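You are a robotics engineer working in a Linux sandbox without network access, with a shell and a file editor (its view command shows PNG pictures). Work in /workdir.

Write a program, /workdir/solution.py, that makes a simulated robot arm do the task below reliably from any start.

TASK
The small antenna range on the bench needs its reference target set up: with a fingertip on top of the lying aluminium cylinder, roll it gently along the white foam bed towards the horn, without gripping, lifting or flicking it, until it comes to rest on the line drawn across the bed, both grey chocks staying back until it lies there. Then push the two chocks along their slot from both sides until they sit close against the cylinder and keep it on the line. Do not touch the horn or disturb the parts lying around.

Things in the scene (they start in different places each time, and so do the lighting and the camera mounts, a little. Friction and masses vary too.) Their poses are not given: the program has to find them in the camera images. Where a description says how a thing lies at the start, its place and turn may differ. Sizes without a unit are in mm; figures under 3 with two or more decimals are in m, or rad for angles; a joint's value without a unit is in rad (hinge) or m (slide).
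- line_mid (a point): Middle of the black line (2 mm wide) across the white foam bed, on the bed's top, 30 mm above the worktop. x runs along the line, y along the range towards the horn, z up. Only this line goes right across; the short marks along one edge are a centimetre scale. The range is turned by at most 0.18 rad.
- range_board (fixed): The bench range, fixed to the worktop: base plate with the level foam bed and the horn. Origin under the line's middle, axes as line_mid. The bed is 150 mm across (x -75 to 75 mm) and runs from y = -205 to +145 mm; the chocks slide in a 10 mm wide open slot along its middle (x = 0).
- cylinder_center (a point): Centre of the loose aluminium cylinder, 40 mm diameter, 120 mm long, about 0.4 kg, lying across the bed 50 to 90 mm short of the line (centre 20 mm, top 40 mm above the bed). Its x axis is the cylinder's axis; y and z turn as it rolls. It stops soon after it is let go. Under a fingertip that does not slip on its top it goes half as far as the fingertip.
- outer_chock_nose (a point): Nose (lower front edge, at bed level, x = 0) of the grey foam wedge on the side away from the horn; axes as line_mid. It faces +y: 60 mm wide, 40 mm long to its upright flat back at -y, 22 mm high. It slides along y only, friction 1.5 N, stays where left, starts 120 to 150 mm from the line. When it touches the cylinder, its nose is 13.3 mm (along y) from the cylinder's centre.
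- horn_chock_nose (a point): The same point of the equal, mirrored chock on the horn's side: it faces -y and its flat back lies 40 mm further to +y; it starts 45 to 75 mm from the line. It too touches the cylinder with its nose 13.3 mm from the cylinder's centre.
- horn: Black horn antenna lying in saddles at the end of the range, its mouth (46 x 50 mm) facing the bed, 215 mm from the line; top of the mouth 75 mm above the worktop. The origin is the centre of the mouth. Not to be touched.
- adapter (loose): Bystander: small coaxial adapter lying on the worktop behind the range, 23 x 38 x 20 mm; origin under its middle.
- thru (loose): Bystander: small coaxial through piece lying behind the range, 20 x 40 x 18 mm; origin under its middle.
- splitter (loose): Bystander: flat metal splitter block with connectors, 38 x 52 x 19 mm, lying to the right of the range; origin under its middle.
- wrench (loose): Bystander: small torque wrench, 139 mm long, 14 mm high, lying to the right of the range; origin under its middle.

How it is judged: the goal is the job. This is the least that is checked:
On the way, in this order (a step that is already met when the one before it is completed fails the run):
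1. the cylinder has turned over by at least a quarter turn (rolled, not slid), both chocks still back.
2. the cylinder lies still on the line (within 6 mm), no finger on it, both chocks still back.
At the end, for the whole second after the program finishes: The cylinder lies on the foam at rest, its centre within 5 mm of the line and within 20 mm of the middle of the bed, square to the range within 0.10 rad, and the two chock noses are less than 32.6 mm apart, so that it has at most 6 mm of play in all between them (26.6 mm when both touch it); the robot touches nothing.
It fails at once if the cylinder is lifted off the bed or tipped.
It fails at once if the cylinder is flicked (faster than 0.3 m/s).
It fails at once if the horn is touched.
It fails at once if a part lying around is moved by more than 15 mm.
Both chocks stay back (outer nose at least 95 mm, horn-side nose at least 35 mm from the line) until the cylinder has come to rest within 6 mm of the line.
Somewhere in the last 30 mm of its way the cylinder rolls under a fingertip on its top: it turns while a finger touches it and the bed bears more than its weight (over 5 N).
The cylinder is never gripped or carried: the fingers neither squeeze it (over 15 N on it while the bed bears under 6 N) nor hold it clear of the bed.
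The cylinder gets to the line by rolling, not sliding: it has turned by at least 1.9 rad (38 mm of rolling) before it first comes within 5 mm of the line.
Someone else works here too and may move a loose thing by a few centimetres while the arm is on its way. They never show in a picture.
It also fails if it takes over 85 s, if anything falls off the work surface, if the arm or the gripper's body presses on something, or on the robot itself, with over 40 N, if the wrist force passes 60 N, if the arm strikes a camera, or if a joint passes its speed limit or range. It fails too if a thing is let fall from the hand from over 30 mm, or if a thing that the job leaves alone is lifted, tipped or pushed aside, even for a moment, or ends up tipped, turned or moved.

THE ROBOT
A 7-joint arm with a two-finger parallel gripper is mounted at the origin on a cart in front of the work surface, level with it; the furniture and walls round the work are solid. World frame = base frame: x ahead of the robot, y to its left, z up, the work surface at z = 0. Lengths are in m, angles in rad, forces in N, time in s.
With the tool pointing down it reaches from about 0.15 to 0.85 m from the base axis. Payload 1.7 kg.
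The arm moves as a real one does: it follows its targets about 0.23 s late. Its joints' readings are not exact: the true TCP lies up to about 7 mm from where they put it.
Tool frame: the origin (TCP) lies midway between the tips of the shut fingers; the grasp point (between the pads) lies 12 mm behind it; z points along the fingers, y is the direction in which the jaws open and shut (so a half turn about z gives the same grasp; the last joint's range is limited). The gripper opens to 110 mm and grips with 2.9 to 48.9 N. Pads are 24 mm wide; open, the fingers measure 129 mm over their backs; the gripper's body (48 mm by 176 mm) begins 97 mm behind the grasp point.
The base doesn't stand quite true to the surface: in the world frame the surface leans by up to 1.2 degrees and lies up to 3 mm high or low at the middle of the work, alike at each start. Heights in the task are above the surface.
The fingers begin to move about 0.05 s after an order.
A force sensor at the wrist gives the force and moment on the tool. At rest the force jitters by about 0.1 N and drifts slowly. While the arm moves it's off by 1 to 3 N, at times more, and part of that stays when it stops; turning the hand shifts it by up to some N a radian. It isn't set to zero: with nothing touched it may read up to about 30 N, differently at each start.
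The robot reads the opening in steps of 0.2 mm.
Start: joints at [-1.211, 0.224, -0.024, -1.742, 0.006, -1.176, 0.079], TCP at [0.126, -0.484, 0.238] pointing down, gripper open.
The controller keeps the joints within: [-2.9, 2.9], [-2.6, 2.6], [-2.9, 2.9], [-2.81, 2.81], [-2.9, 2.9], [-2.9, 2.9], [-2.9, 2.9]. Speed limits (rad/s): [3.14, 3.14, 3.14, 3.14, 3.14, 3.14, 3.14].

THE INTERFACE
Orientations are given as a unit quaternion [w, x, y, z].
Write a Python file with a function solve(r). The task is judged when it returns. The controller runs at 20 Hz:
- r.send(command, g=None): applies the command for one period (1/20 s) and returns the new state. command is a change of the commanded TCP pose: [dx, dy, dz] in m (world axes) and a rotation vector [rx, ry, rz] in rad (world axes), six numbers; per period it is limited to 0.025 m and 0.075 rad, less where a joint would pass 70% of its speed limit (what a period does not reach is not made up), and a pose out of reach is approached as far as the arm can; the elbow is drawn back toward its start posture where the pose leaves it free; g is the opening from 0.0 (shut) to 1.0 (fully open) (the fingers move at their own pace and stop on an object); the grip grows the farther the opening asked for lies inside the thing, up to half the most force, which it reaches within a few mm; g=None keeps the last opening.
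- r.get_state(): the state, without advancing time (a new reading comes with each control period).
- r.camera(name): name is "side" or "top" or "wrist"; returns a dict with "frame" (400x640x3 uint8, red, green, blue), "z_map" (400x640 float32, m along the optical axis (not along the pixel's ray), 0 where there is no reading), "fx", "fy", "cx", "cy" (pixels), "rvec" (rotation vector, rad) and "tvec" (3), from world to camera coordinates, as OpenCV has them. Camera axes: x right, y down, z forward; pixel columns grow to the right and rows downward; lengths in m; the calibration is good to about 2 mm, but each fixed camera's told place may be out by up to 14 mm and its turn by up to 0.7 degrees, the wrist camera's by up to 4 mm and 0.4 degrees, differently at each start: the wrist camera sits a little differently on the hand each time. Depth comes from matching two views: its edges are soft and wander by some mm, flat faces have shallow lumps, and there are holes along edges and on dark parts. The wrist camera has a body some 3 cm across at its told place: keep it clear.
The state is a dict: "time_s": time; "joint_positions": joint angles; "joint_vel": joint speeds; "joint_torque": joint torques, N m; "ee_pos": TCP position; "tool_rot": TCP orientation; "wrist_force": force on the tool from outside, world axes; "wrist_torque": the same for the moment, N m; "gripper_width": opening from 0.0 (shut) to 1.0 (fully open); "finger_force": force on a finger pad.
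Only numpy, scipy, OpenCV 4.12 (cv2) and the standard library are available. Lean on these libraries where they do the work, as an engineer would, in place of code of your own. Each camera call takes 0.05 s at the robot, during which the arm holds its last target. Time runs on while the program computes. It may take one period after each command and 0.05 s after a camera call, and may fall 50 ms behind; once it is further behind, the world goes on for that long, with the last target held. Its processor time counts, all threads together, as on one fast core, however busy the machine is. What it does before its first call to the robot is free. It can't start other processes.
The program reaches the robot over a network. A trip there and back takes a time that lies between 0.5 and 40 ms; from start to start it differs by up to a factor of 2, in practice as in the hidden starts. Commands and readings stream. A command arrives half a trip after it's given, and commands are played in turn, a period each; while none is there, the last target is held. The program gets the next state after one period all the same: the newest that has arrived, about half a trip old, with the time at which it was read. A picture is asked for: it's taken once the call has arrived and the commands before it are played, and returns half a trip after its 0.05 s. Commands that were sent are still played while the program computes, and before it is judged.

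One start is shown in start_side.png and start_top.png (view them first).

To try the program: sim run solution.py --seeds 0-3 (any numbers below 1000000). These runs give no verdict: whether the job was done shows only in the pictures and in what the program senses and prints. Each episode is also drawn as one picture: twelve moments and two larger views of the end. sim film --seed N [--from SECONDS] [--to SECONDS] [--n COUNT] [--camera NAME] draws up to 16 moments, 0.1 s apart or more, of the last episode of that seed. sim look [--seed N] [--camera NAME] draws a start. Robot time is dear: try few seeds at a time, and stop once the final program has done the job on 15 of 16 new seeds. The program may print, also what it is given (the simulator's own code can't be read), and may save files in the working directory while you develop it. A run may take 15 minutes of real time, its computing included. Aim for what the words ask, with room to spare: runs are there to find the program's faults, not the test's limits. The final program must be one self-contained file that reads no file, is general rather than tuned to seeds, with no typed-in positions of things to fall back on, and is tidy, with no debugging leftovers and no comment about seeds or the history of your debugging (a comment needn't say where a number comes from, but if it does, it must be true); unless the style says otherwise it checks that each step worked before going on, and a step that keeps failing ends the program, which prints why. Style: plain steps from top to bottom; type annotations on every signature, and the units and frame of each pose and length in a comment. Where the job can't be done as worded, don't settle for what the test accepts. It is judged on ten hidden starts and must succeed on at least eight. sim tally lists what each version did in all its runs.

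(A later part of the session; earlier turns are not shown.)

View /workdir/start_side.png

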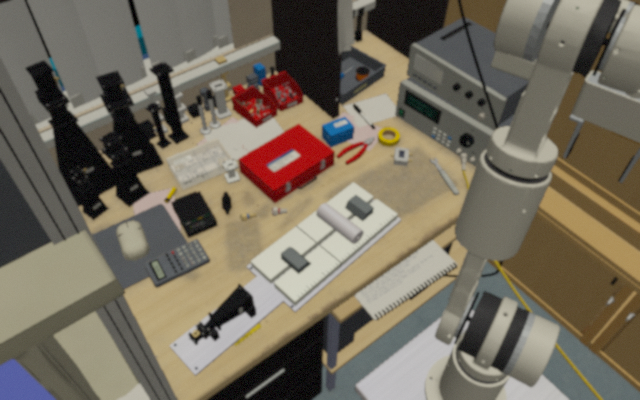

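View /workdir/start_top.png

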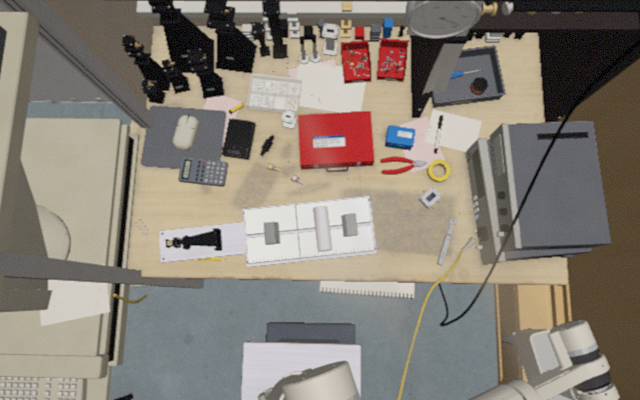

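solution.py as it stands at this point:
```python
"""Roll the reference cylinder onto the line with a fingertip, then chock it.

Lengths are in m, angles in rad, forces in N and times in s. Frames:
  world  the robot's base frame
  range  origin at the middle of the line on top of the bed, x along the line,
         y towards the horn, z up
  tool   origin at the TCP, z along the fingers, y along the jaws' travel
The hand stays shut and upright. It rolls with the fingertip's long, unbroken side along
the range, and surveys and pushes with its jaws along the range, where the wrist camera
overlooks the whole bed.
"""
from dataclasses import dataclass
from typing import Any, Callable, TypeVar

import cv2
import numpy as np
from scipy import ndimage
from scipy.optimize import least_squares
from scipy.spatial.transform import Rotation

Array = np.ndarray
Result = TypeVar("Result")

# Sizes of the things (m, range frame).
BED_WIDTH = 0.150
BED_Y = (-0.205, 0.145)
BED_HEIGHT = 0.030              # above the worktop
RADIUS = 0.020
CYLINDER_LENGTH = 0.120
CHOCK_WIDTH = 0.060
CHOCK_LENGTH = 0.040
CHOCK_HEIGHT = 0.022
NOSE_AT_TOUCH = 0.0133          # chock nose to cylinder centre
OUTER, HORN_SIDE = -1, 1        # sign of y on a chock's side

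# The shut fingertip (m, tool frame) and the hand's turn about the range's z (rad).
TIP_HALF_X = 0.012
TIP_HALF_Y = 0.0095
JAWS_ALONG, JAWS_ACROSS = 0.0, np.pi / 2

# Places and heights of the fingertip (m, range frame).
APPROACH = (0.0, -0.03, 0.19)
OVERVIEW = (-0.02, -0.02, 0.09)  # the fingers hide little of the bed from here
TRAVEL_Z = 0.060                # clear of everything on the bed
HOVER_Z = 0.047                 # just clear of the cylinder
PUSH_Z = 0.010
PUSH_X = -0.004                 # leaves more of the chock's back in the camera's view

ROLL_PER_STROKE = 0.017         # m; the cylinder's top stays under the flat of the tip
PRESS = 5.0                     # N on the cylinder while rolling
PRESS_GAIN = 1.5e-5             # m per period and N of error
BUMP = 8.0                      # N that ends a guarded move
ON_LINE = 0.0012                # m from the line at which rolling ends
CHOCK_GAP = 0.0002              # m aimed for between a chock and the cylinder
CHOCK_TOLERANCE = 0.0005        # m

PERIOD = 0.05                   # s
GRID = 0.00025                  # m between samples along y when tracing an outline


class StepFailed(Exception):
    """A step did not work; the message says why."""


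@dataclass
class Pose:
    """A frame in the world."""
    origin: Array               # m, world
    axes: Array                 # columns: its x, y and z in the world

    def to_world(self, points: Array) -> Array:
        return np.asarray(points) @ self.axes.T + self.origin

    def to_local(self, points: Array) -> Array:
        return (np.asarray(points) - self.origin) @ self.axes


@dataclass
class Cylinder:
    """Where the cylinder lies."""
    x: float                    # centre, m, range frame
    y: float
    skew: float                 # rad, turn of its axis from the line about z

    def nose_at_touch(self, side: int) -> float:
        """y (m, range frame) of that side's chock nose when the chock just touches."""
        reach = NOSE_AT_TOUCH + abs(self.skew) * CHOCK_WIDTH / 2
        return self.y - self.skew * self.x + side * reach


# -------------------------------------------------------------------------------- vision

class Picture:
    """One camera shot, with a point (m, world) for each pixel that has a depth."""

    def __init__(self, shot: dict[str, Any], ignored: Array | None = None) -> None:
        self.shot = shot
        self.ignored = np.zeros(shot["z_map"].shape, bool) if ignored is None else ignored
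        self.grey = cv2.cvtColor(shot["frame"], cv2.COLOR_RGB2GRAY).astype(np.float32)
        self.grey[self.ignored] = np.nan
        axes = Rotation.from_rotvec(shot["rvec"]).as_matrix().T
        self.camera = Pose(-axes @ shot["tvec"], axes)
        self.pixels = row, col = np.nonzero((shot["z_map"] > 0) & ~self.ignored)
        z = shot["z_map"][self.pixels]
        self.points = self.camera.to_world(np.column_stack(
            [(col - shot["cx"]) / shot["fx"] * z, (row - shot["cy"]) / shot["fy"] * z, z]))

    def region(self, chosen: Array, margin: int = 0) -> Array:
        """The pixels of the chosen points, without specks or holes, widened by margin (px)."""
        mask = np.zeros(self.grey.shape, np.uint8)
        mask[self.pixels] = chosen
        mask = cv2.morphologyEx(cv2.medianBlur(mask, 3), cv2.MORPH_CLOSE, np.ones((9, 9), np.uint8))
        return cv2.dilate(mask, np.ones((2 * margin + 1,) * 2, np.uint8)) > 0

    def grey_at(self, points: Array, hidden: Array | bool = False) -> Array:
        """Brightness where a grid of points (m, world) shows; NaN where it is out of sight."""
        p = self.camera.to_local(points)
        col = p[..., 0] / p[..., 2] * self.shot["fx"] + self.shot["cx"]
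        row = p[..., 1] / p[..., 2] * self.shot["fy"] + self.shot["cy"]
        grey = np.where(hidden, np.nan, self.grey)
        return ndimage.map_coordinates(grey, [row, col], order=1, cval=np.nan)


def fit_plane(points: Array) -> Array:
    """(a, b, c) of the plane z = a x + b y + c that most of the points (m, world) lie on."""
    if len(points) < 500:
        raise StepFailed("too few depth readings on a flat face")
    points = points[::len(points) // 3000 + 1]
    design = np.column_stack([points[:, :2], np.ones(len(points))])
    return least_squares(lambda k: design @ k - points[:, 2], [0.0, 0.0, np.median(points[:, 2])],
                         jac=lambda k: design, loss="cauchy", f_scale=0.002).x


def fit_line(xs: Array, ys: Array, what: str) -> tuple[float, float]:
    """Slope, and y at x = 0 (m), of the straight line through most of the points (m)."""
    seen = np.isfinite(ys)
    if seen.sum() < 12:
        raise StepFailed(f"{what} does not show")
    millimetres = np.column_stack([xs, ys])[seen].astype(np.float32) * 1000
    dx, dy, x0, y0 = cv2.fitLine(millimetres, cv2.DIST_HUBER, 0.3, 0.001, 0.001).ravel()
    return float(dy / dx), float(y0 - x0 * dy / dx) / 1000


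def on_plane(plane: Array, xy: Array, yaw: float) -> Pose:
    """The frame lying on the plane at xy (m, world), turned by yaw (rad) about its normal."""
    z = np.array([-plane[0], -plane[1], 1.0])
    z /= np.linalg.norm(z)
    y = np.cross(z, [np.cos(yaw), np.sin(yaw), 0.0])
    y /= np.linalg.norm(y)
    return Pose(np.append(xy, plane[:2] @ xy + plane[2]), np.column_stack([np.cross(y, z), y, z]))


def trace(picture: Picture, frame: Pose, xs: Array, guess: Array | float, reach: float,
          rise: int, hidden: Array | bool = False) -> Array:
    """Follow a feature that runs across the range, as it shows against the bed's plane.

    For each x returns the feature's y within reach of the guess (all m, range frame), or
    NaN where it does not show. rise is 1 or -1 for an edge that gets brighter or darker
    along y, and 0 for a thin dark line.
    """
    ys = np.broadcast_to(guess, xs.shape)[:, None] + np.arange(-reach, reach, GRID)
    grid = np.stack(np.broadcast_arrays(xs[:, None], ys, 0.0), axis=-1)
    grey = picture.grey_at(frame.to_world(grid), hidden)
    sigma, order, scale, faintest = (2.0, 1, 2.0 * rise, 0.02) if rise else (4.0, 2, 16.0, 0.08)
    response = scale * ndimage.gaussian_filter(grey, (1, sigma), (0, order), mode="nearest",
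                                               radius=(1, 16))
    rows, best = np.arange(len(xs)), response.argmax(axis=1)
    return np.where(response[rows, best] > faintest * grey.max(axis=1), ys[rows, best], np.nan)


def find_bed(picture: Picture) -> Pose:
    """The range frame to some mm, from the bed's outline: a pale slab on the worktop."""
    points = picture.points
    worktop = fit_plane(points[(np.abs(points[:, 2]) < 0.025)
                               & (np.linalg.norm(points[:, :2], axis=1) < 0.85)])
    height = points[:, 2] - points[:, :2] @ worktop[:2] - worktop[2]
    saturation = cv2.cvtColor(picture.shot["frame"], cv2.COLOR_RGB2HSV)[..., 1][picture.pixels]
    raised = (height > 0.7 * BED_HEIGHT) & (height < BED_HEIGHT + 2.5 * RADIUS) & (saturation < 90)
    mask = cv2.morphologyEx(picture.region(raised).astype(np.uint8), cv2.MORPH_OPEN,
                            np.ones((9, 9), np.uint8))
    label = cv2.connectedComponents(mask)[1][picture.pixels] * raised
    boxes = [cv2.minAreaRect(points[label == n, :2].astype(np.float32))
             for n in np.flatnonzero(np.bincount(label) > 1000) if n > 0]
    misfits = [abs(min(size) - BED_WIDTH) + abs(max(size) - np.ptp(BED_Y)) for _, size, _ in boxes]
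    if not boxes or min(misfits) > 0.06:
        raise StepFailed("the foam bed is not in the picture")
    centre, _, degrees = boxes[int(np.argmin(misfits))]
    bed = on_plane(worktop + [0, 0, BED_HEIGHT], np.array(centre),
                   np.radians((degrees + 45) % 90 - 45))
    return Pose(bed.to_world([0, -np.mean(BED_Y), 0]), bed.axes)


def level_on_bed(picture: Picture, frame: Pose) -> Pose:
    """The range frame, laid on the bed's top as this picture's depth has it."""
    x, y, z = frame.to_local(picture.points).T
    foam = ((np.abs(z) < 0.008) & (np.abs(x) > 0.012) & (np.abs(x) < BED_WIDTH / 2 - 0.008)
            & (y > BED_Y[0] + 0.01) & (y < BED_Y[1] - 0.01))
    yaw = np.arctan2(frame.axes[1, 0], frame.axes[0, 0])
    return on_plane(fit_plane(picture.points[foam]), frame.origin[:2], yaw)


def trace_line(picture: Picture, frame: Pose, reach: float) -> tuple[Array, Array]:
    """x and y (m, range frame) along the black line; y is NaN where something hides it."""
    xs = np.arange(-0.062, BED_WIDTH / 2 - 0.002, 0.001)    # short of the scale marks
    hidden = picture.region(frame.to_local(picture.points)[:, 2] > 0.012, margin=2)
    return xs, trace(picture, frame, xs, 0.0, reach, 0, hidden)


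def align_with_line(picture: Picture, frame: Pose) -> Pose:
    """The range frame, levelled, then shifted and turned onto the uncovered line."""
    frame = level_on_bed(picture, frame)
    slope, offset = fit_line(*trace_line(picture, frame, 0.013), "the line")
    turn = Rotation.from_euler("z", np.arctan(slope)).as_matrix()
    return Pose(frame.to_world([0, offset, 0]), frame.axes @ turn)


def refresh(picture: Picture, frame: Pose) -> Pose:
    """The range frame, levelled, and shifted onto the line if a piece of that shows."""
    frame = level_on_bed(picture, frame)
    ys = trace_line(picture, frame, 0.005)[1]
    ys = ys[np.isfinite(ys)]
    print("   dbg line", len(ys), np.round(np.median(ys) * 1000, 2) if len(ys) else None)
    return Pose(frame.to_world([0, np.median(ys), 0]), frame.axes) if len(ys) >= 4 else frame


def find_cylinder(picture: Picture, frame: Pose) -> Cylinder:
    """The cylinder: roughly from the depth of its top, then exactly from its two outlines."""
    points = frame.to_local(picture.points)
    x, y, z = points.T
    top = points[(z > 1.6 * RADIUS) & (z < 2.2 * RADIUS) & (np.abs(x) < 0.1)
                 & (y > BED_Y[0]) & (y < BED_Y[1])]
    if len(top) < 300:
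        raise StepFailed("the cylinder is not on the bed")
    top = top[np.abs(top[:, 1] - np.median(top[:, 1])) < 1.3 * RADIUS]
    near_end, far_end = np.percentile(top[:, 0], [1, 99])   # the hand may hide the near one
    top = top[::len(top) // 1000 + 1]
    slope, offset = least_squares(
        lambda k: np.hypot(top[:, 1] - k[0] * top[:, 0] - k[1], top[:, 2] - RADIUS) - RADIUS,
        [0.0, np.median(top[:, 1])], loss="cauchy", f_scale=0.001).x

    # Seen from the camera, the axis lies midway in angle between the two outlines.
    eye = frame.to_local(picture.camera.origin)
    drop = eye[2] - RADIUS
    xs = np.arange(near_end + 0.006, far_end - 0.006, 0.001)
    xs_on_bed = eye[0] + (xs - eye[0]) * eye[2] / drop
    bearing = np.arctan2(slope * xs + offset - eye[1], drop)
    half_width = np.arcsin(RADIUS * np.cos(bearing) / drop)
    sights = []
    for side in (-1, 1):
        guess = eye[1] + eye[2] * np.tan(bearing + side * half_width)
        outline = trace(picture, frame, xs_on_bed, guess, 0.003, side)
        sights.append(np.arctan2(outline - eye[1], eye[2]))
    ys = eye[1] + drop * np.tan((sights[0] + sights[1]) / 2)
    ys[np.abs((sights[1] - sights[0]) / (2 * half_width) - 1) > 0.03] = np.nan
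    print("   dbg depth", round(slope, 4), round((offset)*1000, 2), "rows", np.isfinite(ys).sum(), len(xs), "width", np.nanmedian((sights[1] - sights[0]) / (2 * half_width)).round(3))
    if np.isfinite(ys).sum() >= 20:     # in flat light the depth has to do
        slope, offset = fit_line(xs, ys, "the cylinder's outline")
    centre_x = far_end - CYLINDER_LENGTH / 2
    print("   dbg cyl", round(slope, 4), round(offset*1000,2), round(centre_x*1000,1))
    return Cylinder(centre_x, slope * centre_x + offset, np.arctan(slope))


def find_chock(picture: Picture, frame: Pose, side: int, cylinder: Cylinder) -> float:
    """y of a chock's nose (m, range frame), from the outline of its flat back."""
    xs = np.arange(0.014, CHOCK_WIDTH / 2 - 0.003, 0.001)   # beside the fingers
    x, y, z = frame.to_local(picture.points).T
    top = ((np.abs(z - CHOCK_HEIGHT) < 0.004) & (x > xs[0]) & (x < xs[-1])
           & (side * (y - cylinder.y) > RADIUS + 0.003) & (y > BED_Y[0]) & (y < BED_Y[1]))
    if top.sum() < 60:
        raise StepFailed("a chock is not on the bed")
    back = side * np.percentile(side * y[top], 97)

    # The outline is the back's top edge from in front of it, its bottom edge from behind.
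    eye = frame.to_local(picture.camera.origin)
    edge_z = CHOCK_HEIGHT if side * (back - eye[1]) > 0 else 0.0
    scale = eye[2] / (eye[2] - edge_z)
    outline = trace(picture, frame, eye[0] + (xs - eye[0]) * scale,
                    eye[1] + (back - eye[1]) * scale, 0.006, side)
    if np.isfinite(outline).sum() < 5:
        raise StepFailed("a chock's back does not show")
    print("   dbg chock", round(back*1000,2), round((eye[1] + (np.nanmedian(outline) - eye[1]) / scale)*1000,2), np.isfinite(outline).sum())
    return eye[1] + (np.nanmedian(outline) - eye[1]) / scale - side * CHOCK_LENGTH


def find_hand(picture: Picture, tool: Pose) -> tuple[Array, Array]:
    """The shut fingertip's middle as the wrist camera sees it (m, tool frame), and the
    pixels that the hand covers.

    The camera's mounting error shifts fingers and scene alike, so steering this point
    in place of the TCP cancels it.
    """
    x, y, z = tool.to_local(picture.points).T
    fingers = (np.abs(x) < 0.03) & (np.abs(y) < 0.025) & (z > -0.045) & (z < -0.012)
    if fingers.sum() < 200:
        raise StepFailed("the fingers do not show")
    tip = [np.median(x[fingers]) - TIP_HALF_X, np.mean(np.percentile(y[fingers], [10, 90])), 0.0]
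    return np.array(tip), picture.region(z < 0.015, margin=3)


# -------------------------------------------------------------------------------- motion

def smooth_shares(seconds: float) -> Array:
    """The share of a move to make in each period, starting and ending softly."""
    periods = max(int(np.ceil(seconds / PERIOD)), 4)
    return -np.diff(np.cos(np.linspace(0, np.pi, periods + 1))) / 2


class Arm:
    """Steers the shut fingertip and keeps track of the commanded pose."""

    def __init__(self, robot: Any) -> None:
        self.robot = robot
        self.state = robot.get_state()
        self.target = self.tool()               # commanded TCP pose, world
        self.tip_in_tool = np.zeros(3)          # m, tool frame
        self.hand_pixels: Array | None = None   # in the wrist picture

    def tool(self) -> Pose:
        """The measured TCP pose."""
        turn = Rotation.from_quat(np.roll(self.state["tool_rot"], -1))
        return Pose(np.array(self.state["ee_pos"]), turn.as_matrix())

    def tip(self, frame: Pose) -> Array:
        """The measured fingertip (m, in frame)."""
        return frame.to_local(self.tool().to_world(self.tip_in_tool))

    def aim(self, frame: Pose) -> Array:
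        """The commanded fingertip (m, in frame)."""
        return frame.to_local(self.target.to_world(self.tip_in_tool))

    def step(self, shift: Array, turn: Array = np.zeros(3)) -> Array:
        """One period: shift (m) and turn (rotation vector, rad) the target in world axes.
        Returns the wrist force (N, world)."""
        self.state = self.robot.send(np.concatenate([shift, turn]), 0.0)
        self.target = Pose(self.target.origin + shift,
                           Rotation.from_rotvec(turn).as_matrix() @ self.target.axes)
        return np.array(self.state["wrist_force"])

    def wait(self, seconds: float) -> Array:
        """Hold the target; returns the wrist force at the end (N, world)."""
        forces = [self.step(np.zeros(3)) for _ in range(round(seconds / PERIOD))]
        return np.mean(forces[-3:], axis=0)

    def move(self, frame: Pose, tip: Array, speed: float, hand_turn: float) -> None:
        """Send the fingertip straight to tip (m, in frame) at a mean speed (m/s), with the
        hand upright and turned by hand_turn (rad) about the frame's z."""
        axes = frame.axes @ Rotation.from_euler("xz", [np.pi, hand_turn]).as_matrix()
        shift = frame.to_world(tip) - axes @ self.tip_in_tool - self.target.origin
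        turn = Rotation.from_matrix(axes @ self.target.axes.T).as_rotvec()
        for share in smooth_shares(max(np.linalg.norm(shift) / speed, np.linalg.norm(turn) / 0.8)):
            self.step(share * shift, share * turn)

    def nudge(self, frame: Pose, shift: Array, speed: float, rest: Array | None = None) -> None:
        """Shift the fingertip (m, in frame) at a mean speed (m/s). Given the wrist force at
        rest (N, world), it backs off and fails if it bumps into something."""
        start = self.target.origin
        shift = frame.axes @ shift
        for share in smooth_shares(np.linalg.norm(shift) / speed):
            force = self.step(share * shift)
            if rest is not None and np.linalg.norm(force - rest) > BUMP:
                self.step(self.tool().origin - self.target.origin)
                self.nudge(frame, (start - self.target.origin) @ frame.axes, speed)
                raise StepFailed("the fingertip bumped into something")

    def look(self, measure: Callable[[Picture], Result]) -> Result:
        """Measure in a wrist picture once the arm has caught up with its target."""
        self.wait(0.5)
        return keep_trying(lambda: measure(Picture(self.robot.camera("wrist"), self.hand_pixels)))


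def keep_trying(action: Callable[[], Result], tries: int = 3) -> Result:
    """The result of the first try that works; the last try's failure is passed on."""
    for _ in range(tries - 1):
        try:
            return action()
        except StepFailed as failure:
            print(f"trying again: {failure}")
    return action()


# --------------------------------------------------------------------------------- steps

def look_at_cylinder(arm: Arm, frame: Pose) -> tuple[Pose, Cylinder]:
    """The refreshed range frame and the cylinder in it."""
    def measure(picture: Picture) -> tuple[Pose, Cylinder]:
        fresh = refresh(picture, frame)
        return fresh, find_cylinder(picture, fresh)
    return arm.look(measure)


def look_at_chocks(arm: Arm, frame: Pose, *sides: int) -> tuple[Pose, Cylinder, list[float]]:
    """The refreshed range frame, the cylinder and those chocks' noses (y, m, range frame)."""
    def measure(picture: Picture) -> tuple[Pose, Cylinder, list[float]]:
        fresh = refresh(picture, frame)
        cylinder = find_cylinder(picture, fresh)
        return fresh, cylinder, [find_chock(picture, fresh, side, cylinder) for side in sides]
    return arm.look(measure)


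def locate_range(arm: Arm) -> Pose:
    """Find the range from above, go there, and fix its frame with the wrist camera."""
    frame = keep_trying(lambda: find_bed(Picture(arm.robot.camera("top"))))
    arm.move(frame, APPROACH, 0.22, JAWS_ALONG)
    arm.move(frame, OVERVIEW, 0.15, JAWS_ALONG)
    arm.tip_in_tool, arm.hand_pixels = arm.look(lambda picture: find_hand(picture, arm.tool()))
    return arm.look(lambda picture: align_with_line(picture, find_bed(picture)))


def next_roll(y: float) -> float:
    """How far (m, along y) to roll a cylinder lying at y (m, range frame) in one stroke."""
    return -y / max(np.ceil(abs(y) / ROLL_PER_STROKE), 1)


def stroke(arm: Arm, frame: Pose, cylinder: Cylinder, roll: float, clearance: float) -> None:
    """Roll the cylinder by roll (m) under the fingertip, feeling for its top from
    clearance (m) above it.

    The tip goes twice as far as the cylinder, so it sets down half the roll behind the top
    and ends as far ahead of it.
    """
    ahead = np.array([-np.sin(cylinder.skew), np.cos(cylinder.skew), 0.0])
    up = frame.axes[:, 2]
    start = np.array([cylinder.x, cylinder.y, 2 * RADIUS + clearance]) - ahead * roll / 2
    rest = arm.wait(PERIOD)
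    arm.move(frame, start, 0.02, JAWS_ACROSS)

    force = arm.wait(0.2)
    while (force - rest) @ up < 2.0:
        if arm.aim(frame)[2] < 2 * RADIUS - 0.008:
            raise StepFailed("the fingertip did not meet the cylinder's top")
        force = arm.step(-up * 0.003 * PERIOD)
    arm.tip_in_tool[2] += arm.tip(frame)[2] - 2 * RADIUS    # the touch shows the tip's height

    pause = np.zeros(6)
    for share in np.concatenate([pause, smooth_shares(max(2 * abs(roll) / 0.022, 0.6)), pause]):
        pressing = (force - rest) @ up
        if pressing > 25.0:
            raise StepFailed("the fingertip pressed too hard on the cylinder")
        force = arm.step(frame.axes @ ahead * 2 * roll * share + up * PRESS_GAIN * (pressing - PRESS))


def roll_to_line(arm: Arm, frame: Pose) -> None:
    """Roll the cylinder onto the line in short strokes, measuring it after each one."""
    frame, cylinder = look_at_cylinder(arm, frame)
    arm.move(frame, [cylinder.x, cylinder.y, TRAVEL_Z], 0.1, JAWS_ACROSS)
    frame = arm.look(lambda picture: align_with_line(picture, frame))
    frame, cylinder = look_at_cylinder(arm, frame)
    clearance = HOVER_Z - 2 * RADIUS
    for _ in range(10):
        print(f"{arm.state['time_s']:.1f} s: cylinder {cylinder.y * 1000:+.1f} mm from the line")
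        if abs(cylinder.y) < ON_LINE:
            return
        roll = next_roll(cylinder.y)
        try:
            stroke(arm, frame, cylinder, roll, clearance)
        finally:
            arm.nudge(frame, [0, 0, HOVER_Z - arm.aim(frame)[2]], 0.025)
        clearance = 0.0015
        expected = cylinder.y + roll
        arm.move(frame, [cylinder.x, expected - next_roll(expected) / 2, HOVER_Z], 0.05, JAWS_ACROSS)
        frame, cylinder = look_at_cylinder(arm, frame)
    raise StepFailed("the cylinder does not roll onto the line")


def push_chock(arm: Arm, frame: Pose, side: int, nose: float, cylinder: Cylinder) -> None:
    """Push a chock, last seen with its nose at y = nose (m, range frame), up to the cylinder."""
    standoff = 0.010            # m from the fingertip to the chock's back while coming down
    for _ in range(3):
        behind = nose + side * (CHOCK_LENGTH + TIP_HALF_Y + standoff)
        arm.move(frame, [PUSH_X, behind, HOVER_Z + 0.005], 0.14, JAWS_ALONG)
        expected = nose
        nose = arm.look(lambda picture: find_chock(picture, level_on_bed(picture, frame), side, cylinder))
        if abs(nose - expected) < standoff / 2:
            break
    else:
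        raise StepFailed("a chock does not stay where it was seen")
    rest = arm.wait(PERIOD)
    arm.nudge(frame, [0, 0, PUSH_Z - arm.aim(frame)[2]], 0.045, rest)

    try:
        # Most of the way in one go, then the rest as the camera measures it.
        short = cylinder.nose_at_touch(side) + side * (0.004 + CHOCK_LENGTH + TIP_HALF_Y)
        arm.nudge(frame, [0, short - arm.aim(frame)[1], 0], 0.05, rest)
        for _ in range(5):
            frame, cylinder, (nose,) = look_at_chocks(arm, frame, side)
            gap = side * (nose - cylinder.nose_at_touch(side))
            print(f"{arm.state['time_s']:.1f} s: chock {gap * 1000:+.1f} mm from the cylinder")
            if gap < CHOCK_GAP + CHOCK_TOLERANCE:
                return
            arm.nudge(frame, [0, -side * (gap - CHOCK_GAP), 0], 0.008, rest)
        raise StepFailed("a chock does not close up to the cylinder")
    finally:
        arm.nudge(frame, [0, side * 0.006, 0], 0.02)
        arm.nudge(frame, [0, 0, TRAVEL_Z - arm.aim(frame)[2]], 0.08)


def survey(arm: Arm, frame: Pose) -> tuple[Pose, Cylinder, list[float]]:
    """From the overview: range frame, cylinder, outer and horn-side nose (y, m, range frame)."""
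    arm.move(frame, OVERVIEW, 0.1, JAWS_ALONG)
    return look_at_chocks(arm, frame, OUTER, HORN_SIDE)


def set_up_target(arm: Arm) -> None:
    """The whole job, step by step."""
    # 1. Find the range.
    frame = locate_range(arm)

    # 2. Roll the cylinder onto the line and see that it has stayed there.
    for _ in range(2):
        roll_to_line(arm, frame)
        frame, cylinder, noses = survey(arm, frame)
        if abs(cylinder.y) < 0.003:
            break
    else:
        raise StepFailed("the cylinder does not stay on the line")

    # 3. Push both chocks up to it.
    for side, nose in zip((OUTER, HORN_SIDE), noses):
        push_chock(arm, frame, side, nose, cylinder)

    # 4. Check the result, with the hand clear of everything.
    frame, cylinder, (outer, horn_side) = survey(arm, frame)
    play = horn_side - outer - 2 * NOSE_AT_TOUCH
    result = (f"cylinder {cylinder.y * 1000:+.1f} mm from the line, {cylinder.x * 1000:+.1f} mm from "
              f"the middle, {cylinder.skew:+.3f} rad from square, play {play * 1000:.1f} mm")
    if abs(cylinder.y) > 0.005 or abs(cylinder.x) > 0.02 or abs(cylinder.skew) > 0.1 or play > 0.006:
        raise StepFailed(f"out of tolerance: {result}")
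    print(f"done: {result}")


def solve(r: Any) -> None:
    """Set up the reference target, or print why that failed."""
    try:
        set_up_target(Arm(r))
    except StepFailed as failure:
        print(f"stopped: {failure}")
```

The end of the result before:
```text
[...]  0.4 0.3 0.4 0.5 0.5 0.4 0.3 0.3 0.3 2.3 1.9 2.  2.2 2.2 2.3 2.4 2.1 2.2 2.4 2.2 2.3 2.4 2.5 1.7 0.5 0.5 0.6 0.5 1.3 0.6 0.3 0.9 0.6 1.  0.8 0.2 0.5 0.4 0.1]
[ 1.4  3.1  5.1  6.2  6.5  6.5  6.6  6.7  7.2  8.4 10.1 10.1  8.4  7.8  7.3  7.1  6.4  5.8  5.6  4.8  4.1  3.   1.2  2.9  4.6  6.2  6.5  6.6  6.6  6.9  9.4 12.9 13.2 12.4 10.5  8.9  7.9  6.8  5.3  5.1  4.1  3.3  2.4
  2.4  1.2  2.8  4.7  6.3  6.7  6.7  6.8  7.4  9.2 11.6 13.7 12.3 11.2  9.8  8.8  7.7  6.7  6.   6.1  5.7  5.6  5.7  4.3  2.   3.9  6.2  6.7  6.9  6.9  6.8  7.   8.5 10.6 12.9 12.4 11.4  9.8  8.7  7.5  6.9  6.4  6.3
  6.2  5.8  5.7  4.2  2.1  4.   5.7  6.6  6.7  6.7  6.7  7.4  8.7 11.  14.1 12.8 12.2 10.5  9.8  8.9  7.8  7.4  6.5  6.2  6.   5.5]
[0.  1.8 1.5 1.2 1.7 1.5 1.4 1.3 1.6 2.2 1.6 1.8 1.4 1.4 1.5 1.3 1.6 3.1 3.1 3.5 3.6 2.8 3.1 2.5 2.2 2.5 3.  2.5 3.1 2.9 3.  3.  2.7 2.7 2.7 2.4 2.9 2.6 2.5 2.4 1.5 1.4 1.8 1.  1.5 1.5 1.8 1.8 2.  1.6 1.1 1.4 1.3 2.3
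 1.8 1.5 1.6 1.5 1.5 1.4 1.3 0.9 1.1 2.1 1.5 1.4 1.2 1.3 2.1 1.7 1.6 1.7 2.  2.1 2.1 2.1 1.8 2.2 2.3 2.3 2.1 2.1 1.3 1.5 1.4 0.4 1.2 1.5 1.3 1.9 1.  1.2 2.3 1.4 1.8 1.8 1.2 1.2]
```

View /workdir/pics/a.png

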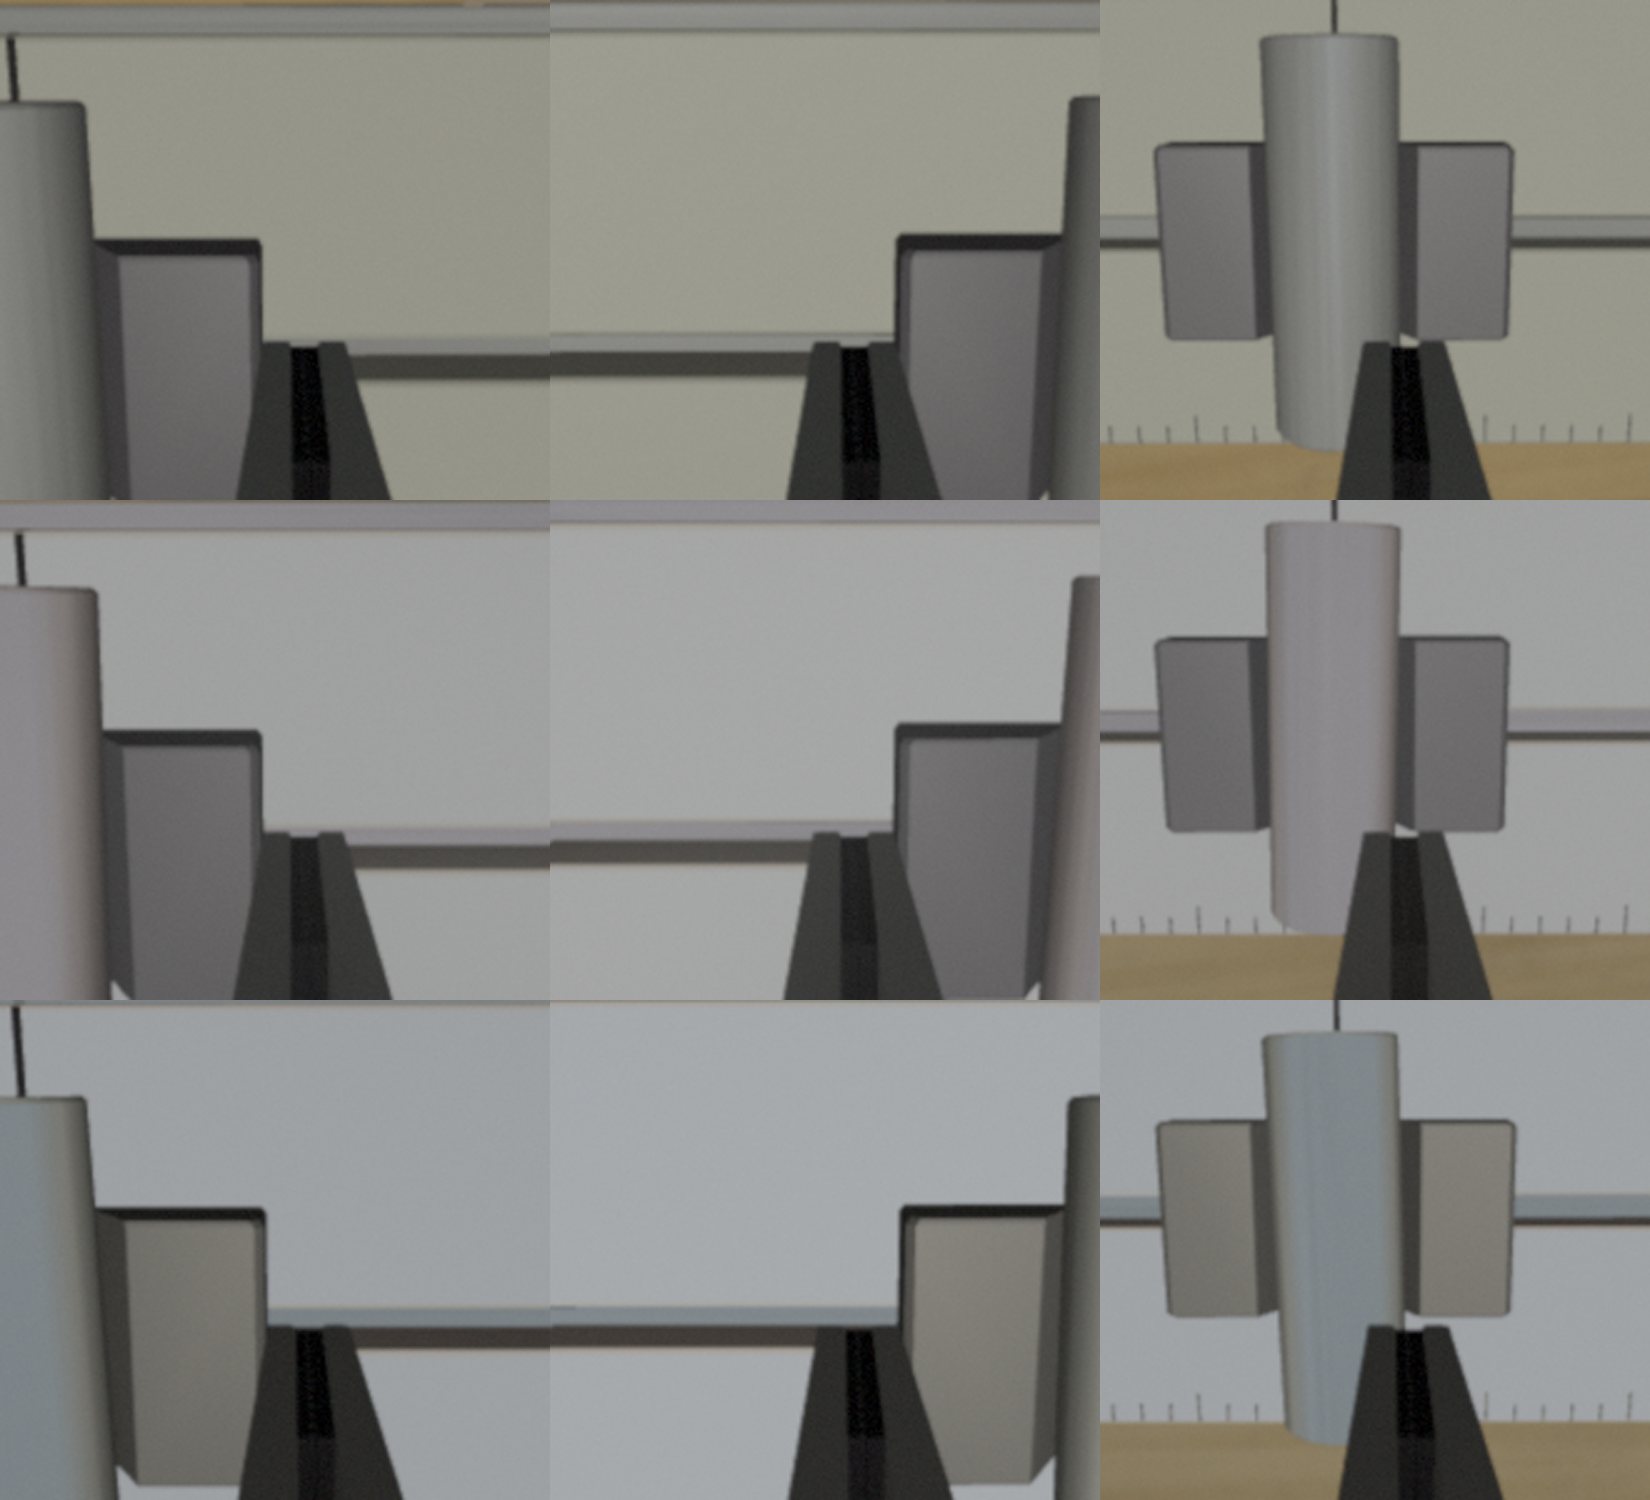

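```bash
cd /workdir; python3 - <<'E'
s=open('solution.py').read()
s=''.join(l for l in s.splitlines(True) if 'dbg' not in l)
a=s.index("def next_roll(")
s=s[:a]+'''def next_roll(y: float) -> float:
    """How far (m, along y) to roll a cylinder lying at y (m, range frame) in one stroke."""
    return -y / max(np.ceil(abs(y) / ROLL_PER_STROKE), 1)


def stroke(arm: Arm, frame: Pose, cylinder: Cylinder, roll: float, clearance: float) -> float | None:
    """Feel for the cylinder's top from clearance (m) above it and roll it by roll (m).

    The tip goes twice as far as the cylinder, so it sets down half the roll behind the top
    and ends as far ahead of it. Returns the tip's height at the touch (m, range frame), or
    None if it met nothing or had to break off.
    """
    ahead = np.array([-np.sin(cylinder.skew), np.cos(cylinder.skew), 0.0])  # range frame
    up = frame.axes[:, 2]                                                   # world
    start = np.array([cylinder.x, cylinder.y, 2 * RADIUS + clearance]) - ahead * roll / 2
    rest = arm.wait(PERIOD)
    arm.move(frame, start, 0.02, JAWS_ACROSS)

    pressing = (arm.wait(0.2) - rest) @ up
    while pressing < TOUCH:
        if arm.aim(frame)[2] < 2 * RADIUS - 0.008:
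            return None
        pressing = (arm.step(-up * FEEL_SPEED * PERIOD) - rest) @ up
    touch_z = arm.tip(frame)[2]

    pause = np.zeros(6)
    shares = smooth_shares(max(2 * abs(roll) / STROKE_SPEED, 0.6))
    for share in np.concatenate([pause, shares, pause]):
        if pressing > PRESS_LIMIT:
            return None
        shift = frame.axes @ ahead * 2 * roll * share + up * PRESS_GAIN * (pressing - PRESS)
        pressing = (arm.step(shift) - rest) @ up
    return touch_z


def roll_to_line(arm: Arm, frame: Pose) -> None:
    """Roll the cylinder onto the line in short strokes, measuring it after each one."""
    frame, cylinder = look_at_cylinder(arm, frame)
    arm.move(frame, [cylinder.x, cylinder.y, TRAVEL_Z], 0.1, JAWS_ACROSS)
    frame, cylinder = look_at_cylinder(arm, frame)
    height_known = False
    misses = 0
    while abs(cylinder.y) > ON_LINE:
        print(f"cylinder {cylinder.y * 1000:+.1f} mm from the line")
        if misses == 4:
            raise StepFailed("the cylinder does not follow the fingertip")
        roll = next_roll(cylinder.y)
        expected = cylinder.y + roll
        touch_z = stroke(arm, frame, cylinder, roll, 0.0015 if height_known else HOVER_Z - 2 * RADIUS)
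        arm.nudge(frame, [0, 0, HOVER_Z - arm.aim(frame)[2]], 0.025)
        arm.move(frame, [cylinder.x, expected - next_roll(expected) / 2, HOVER_Z], 0.05, JAWS_ACROSS)
        frame, cylinder = look_at_cylinder(arm, frame)

        # Only a stroke that worked shows for sure where the tip meets the cylinder's top.
        height_known = touch_z is not None and abs(cylinder.y - expected) < abs(roll) / 2
        if height_known:
            arm.tip_in_tool[2] += touch_z - 2 * RADIUS
        else:
            misses += 1


def survey(arm: Arm, frame: Pose, *sides: int) -> tuple[Pose, Cylinder, list[float]]:
    """Go to the overview and look at the cylinder and the chocks on those sides."""
    arm.move(frame, OVERVIEW, 0.1, JAWS_ALONG)
    return look_at_chocks(arm, frame, *sides)


def push_chock(arm: Arm, frame: Pose, side: int) -> None:
    """Push the chock on that side up to the cylinder, with the fingertip on its back."""
    frame, cylinder, (nose,) = survey(arm, frame, side)
    if side * (nose - cylinder.nose_at_touch(side)) < CHOCK_GAP + CHOCK_TOLERANCE:
        return

    # Come down behind it, after seeing that it is still there.
    nose_to_tip = side * (CHOCK_LENGTH + TIP_HALF_Y)
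    arm.move(frame, [PUSH_X, nose + nose_to_tip + side * STANDOFF, TRAVEL_Z], 0.12, JAWS_ALONG)
    seen = arm.look(lambda picture: find_chock(picture, level_on_bed(picture, frame), side, cylinder))
    if abs(seen - nose) > STANDOFF / 2:
        raise StepFailed("a chock is not where it was seen")
    rest = arm.wait(PERIOD)
    arm.nudge(frame, [0, 0, PUSH_Z - arm.aim(frame)[2]], 0.04, rest)

    # Push most of the way in one go, then the rest as the camera measures it.
    try:
        short = cylinder.nose_at_touch(side) + nose_to_tip + side * 0.004
        arm.nudge(frame, [0, short - arm.aim(frame)[1], 0], 0.045, rest)
        for _ in range(5):
            frame, cylinder, (nose,) = look_at_chocks(arm, frame, side)
            gap = side * (nose - cylinder.nose_at_touch(side))
            print(f"chock {gap * 1000:+.1f} mm from the cylinder")
            if gap < CHOCK_GAP + CHOCK_TOLERANCE:
                return
            arm.nudge(frame, [0, -side * (gap - CHOCK_GAP), 0], 0.008, rest)
        raise StepFailed("a chock does not close up to the cylinder")
    finally:
        arm.nudge(frame, [0, side * 0.006, 0], 0.02)
        arm.nudge(frame, [0, 0, TRAVEL_Z - arm.aim(frame)[2]], 0.08)


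def place_cylinder(arm: Arm, frame: Pose) -> None:
    """Roll the cylinder onto the line and see that it stays there with the hand away."""
    roll_to_line(arm, frame)
    cylinder = survey(arm, frame)[1]
    if abs(cylinder.y) > 0.003:
        raise StepFailed(f"the cylinder came to rest {cylinder.y * 1000:+.1f} mm from the line")


def close_chocks(arm: Arm, frame: Pose) -> None:
    """Push both chocks up to the cylinder and check the result with the hand away."""
    push_chock(arm, frame, OUTER)
    push_chock(arm, frame, HORN_SIDE)
    _, cylinder, (outer, horn_side) = survey(arm, frame, OUTER, HORN_SIDE)
    play = horn_side - outer - 2 * NOSE_AT_TOUCH
    print(f"cylinder {cylinder.y * 1000:+.1f} mm from the line, {cylinder.x * 1000:+.1f} mm from the "
          f"middle, {cylinder.skew:+.3f} rad from square; play {play * 1000:.1f} mm")
    if abs(cylinder.y) > 0.005 or abs(cylinder.x) > 0.02 or abs(cylinder.skew) > 0.1 or play > 0.005:
        raise StepFailed("the result is out of tolerance")


def solve(r: Any) -> None:
    """Set up the reference target, or print why that failed."""
    arm = Arm(r)
    try:
        frame = locate_range(arm)
        keep_trying(lambda: place_cylinder(arm, frame), tries=2)
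        keep_trying(lambda: close_chocks(arm, frame))
    except StepFailed as failure:
        print(f"stopped: {failure}")
    else:
        print("done")
'''
def rep(a,b):
    global s
    assert s.count(a)==1,a
    s=s.replace(a,b)
rep('''PRESS = 5.0                     # N on the cylinder while rolling
''','''STROKE_SPEED = 0.016            # m/s, the fingertip's mean
FEEL_SPEED = 0.003              # m/s
TOUCH = 2.0                     # N that shows contact
PRESS = 5.0                     # N on the cylinder while rolling
PRESS_LIMIT = 22.0              # N that breaks off a stroke
''')
rep("PRESS_GAIN = 1.5e-5 ","PRESS_GAIN = 1.8e-5 ")
rep('''CHOCK_GAP = 0.0002 ''','''STANDOFF = 0.010                # m from the fingertip to a chock's back while coming down
CHOCK_GAP = 0.0002 ''')
rep("trace_line(picture, frame, 0.005)[1]","trace_line(picture, frame, reach)[1]")
rep("def refresh(picture: Picture, frame: Pose) -> Pose:","def refresh(picture: Picture, frame: Pose, reach: float) -> Pose:")
rep("shifted onto the line if a piece of that shows.","shifted onto the line if that shows within reach (m).")
rep('''        fresh = refresh(picture, frame)
        return''','''        fresh = refresh(picture, frame, 0.012)  # turning the hand shifts what the camera sees
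        return''')
rep("fresh = refresh(picture, frame)\n","fresh = refresh(picture, frame, 0.005)\n")
open('solution.py','w').write(s)
E
cat > v6.py <<'E'
import pickle,glob,numpy as np,cv2,solution as S
for f in sorted(glob.glob('d/run*')):
    pics,log=pickle.load(open(f,'rb'))
    p=S.Picture(pics[0][2]); fr=S.find_bed(p); q=fr.to_local(p.points)
    t=q[(q[:,2]>.03)&(abs(q[:,0])<.07)&(abs(q[:,1]+.03)<.17)]
    w=S.Picture(pics[2][2]); f2=S.find_bed(w); f3=S.align_with_line(w,f2)
    print(f,(f3.to_local(fr.origin)*1000).round(1),(f3.to_local(f2.origin)*1000).round(1),round(fr.axes[1,0]-f3.axes[1,0],3),'cyl top',np.median(t,0).round(3),'wrist',round(S.find_cylinder(w,f3).y,4))
E
python3 v6.py; cat solution.py wrap.py > t.py; sim run t.py --seeds 6-9
```

```text
d/run-0.0140.pkl [-12.7   9.1  -3. ] [-0.  -0.3 -0.1] 0.001 cyl top [-0.002 -0.074  0.037] wrist -0.0755
d/run-0.0331.pkl [-1.8  0.9  0.3] [0.  0.2 0. ] -0.001 cyl top [-0.008 -0.069  0.035] wrist -0.0735
d/run-0.0523.pkl [-1.  -8.6  1.9] [0.  0.3 0.2] 0.014 cyl top [-0.009 -0.05   0.037] wrist -0.0525
seed 6: ran (58.79 s, 0.05 s of it while the program computed)
  peaks (forces smoothed over 0.04 s; joint_speed as a share of its limit): {'wrist_N': 12.07, 'joint_speed': 0.4}
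  printed:
    cylinder -68.7 mm from the line
    cylinder -54.9 mm from the line
    cylinder -41.0 mm from the line
    cylinder -27.4 mm from the line
    cylinder -14.2 mm from the line
    chock +4.4 mm from the cylinder
    chock -0.1 mm from the cylinder
    chock +2.8 mm from the cylinder
    chock +0.1 mm from the cylinder
    cylinder +0.4 mm from the line, -2.0 mm from the middle, +0.023 rad from square; play 0.4 mm
    done
    tag -0.0774
seed 7: ran (60.16 s, 0.05 s of it while the program computed)
  peaks (forces smoothed over 0.04 s; joint_speed as a share of its limit): {'wrist_N': 14.23, 'joint_speed': 0.4}
  printed:
    cylinder -82.4 mm from the line
    cylinder -66.1 mm from the line
    cylinder -49.0 mm from the line
    cylinder -32.4 mm from the line
    cylinder -15.5 mm from the line
    chock +4.2 mm from the cylinder
    chock +0.1 mm from the cylinder
    chock +3.2 mm from the cylinder
    chock +0.1 mm from the cylinder
    cylinder -0.0 mm from the line, -1.2 mm from the middle, -0.018 rad from square; play 0.2 mm
    done
    tag -0.0719
seed 8: ran (58.37 s, 0.08 s of it while the program computed)
  peaks (forces smoothed over 0.04 s; joint_speed as a share of its limit): {'wrist_N': 12.65, 'joint_speed': 0.39}
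  printed:
    cylinder -74.9 mm from the line
    cylinder -59.7 mm from the line
    cylinder -44.4 mm from the line
    cylinder -29.0 mm from the line
    cylinder -14.0 mm from the line
    chock +5.1 mm from the cylinder
    chock +0.0 mm from the cylinder
    chock +3.2 mm from the cylinder
    chock +0.1 mm from the cylinder
    cylinder +0.5 mm from the line, +3.3 mm from the middle, -0.004 rad from square; play -0.2 mm
    done
    tag -0.0152
seed 9: ran (53.03 s)
  peaks (forces smoothed over 0.04 s; joint_speed as a share of its limit): {'wrist_N': 12.41, 'joint_speed': 0.4}
  printed:
    cylinder -58.9 mm from the line
    cylinder -44.1 mm from the line
    cylinder -29.0 mm from the line
    cylinder -14.1 mm from the line
    chock +4.4 mm from the cylinder
    chock +0.2 mm from the cylinder
    chock +3.1 mm from the cylinder
    chock -0.0 mm from the cylinder
    cylinder +0.4 mm from the line, +0.8 mm from the middle, -0.009 rad from square; play -0.4 mm
    done
    tag -0.0755
seed 6 drawn, picture: /workdir/pics/film_14_6.png
seed 7 drawn, picture: /workdir/pics/film_14_7.png
seed 8 drawn, picture: /workdir/pics/film_14_8.png
seed 9 drawn, picture: /workdir/pics/film_14_9.png
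4 run
```

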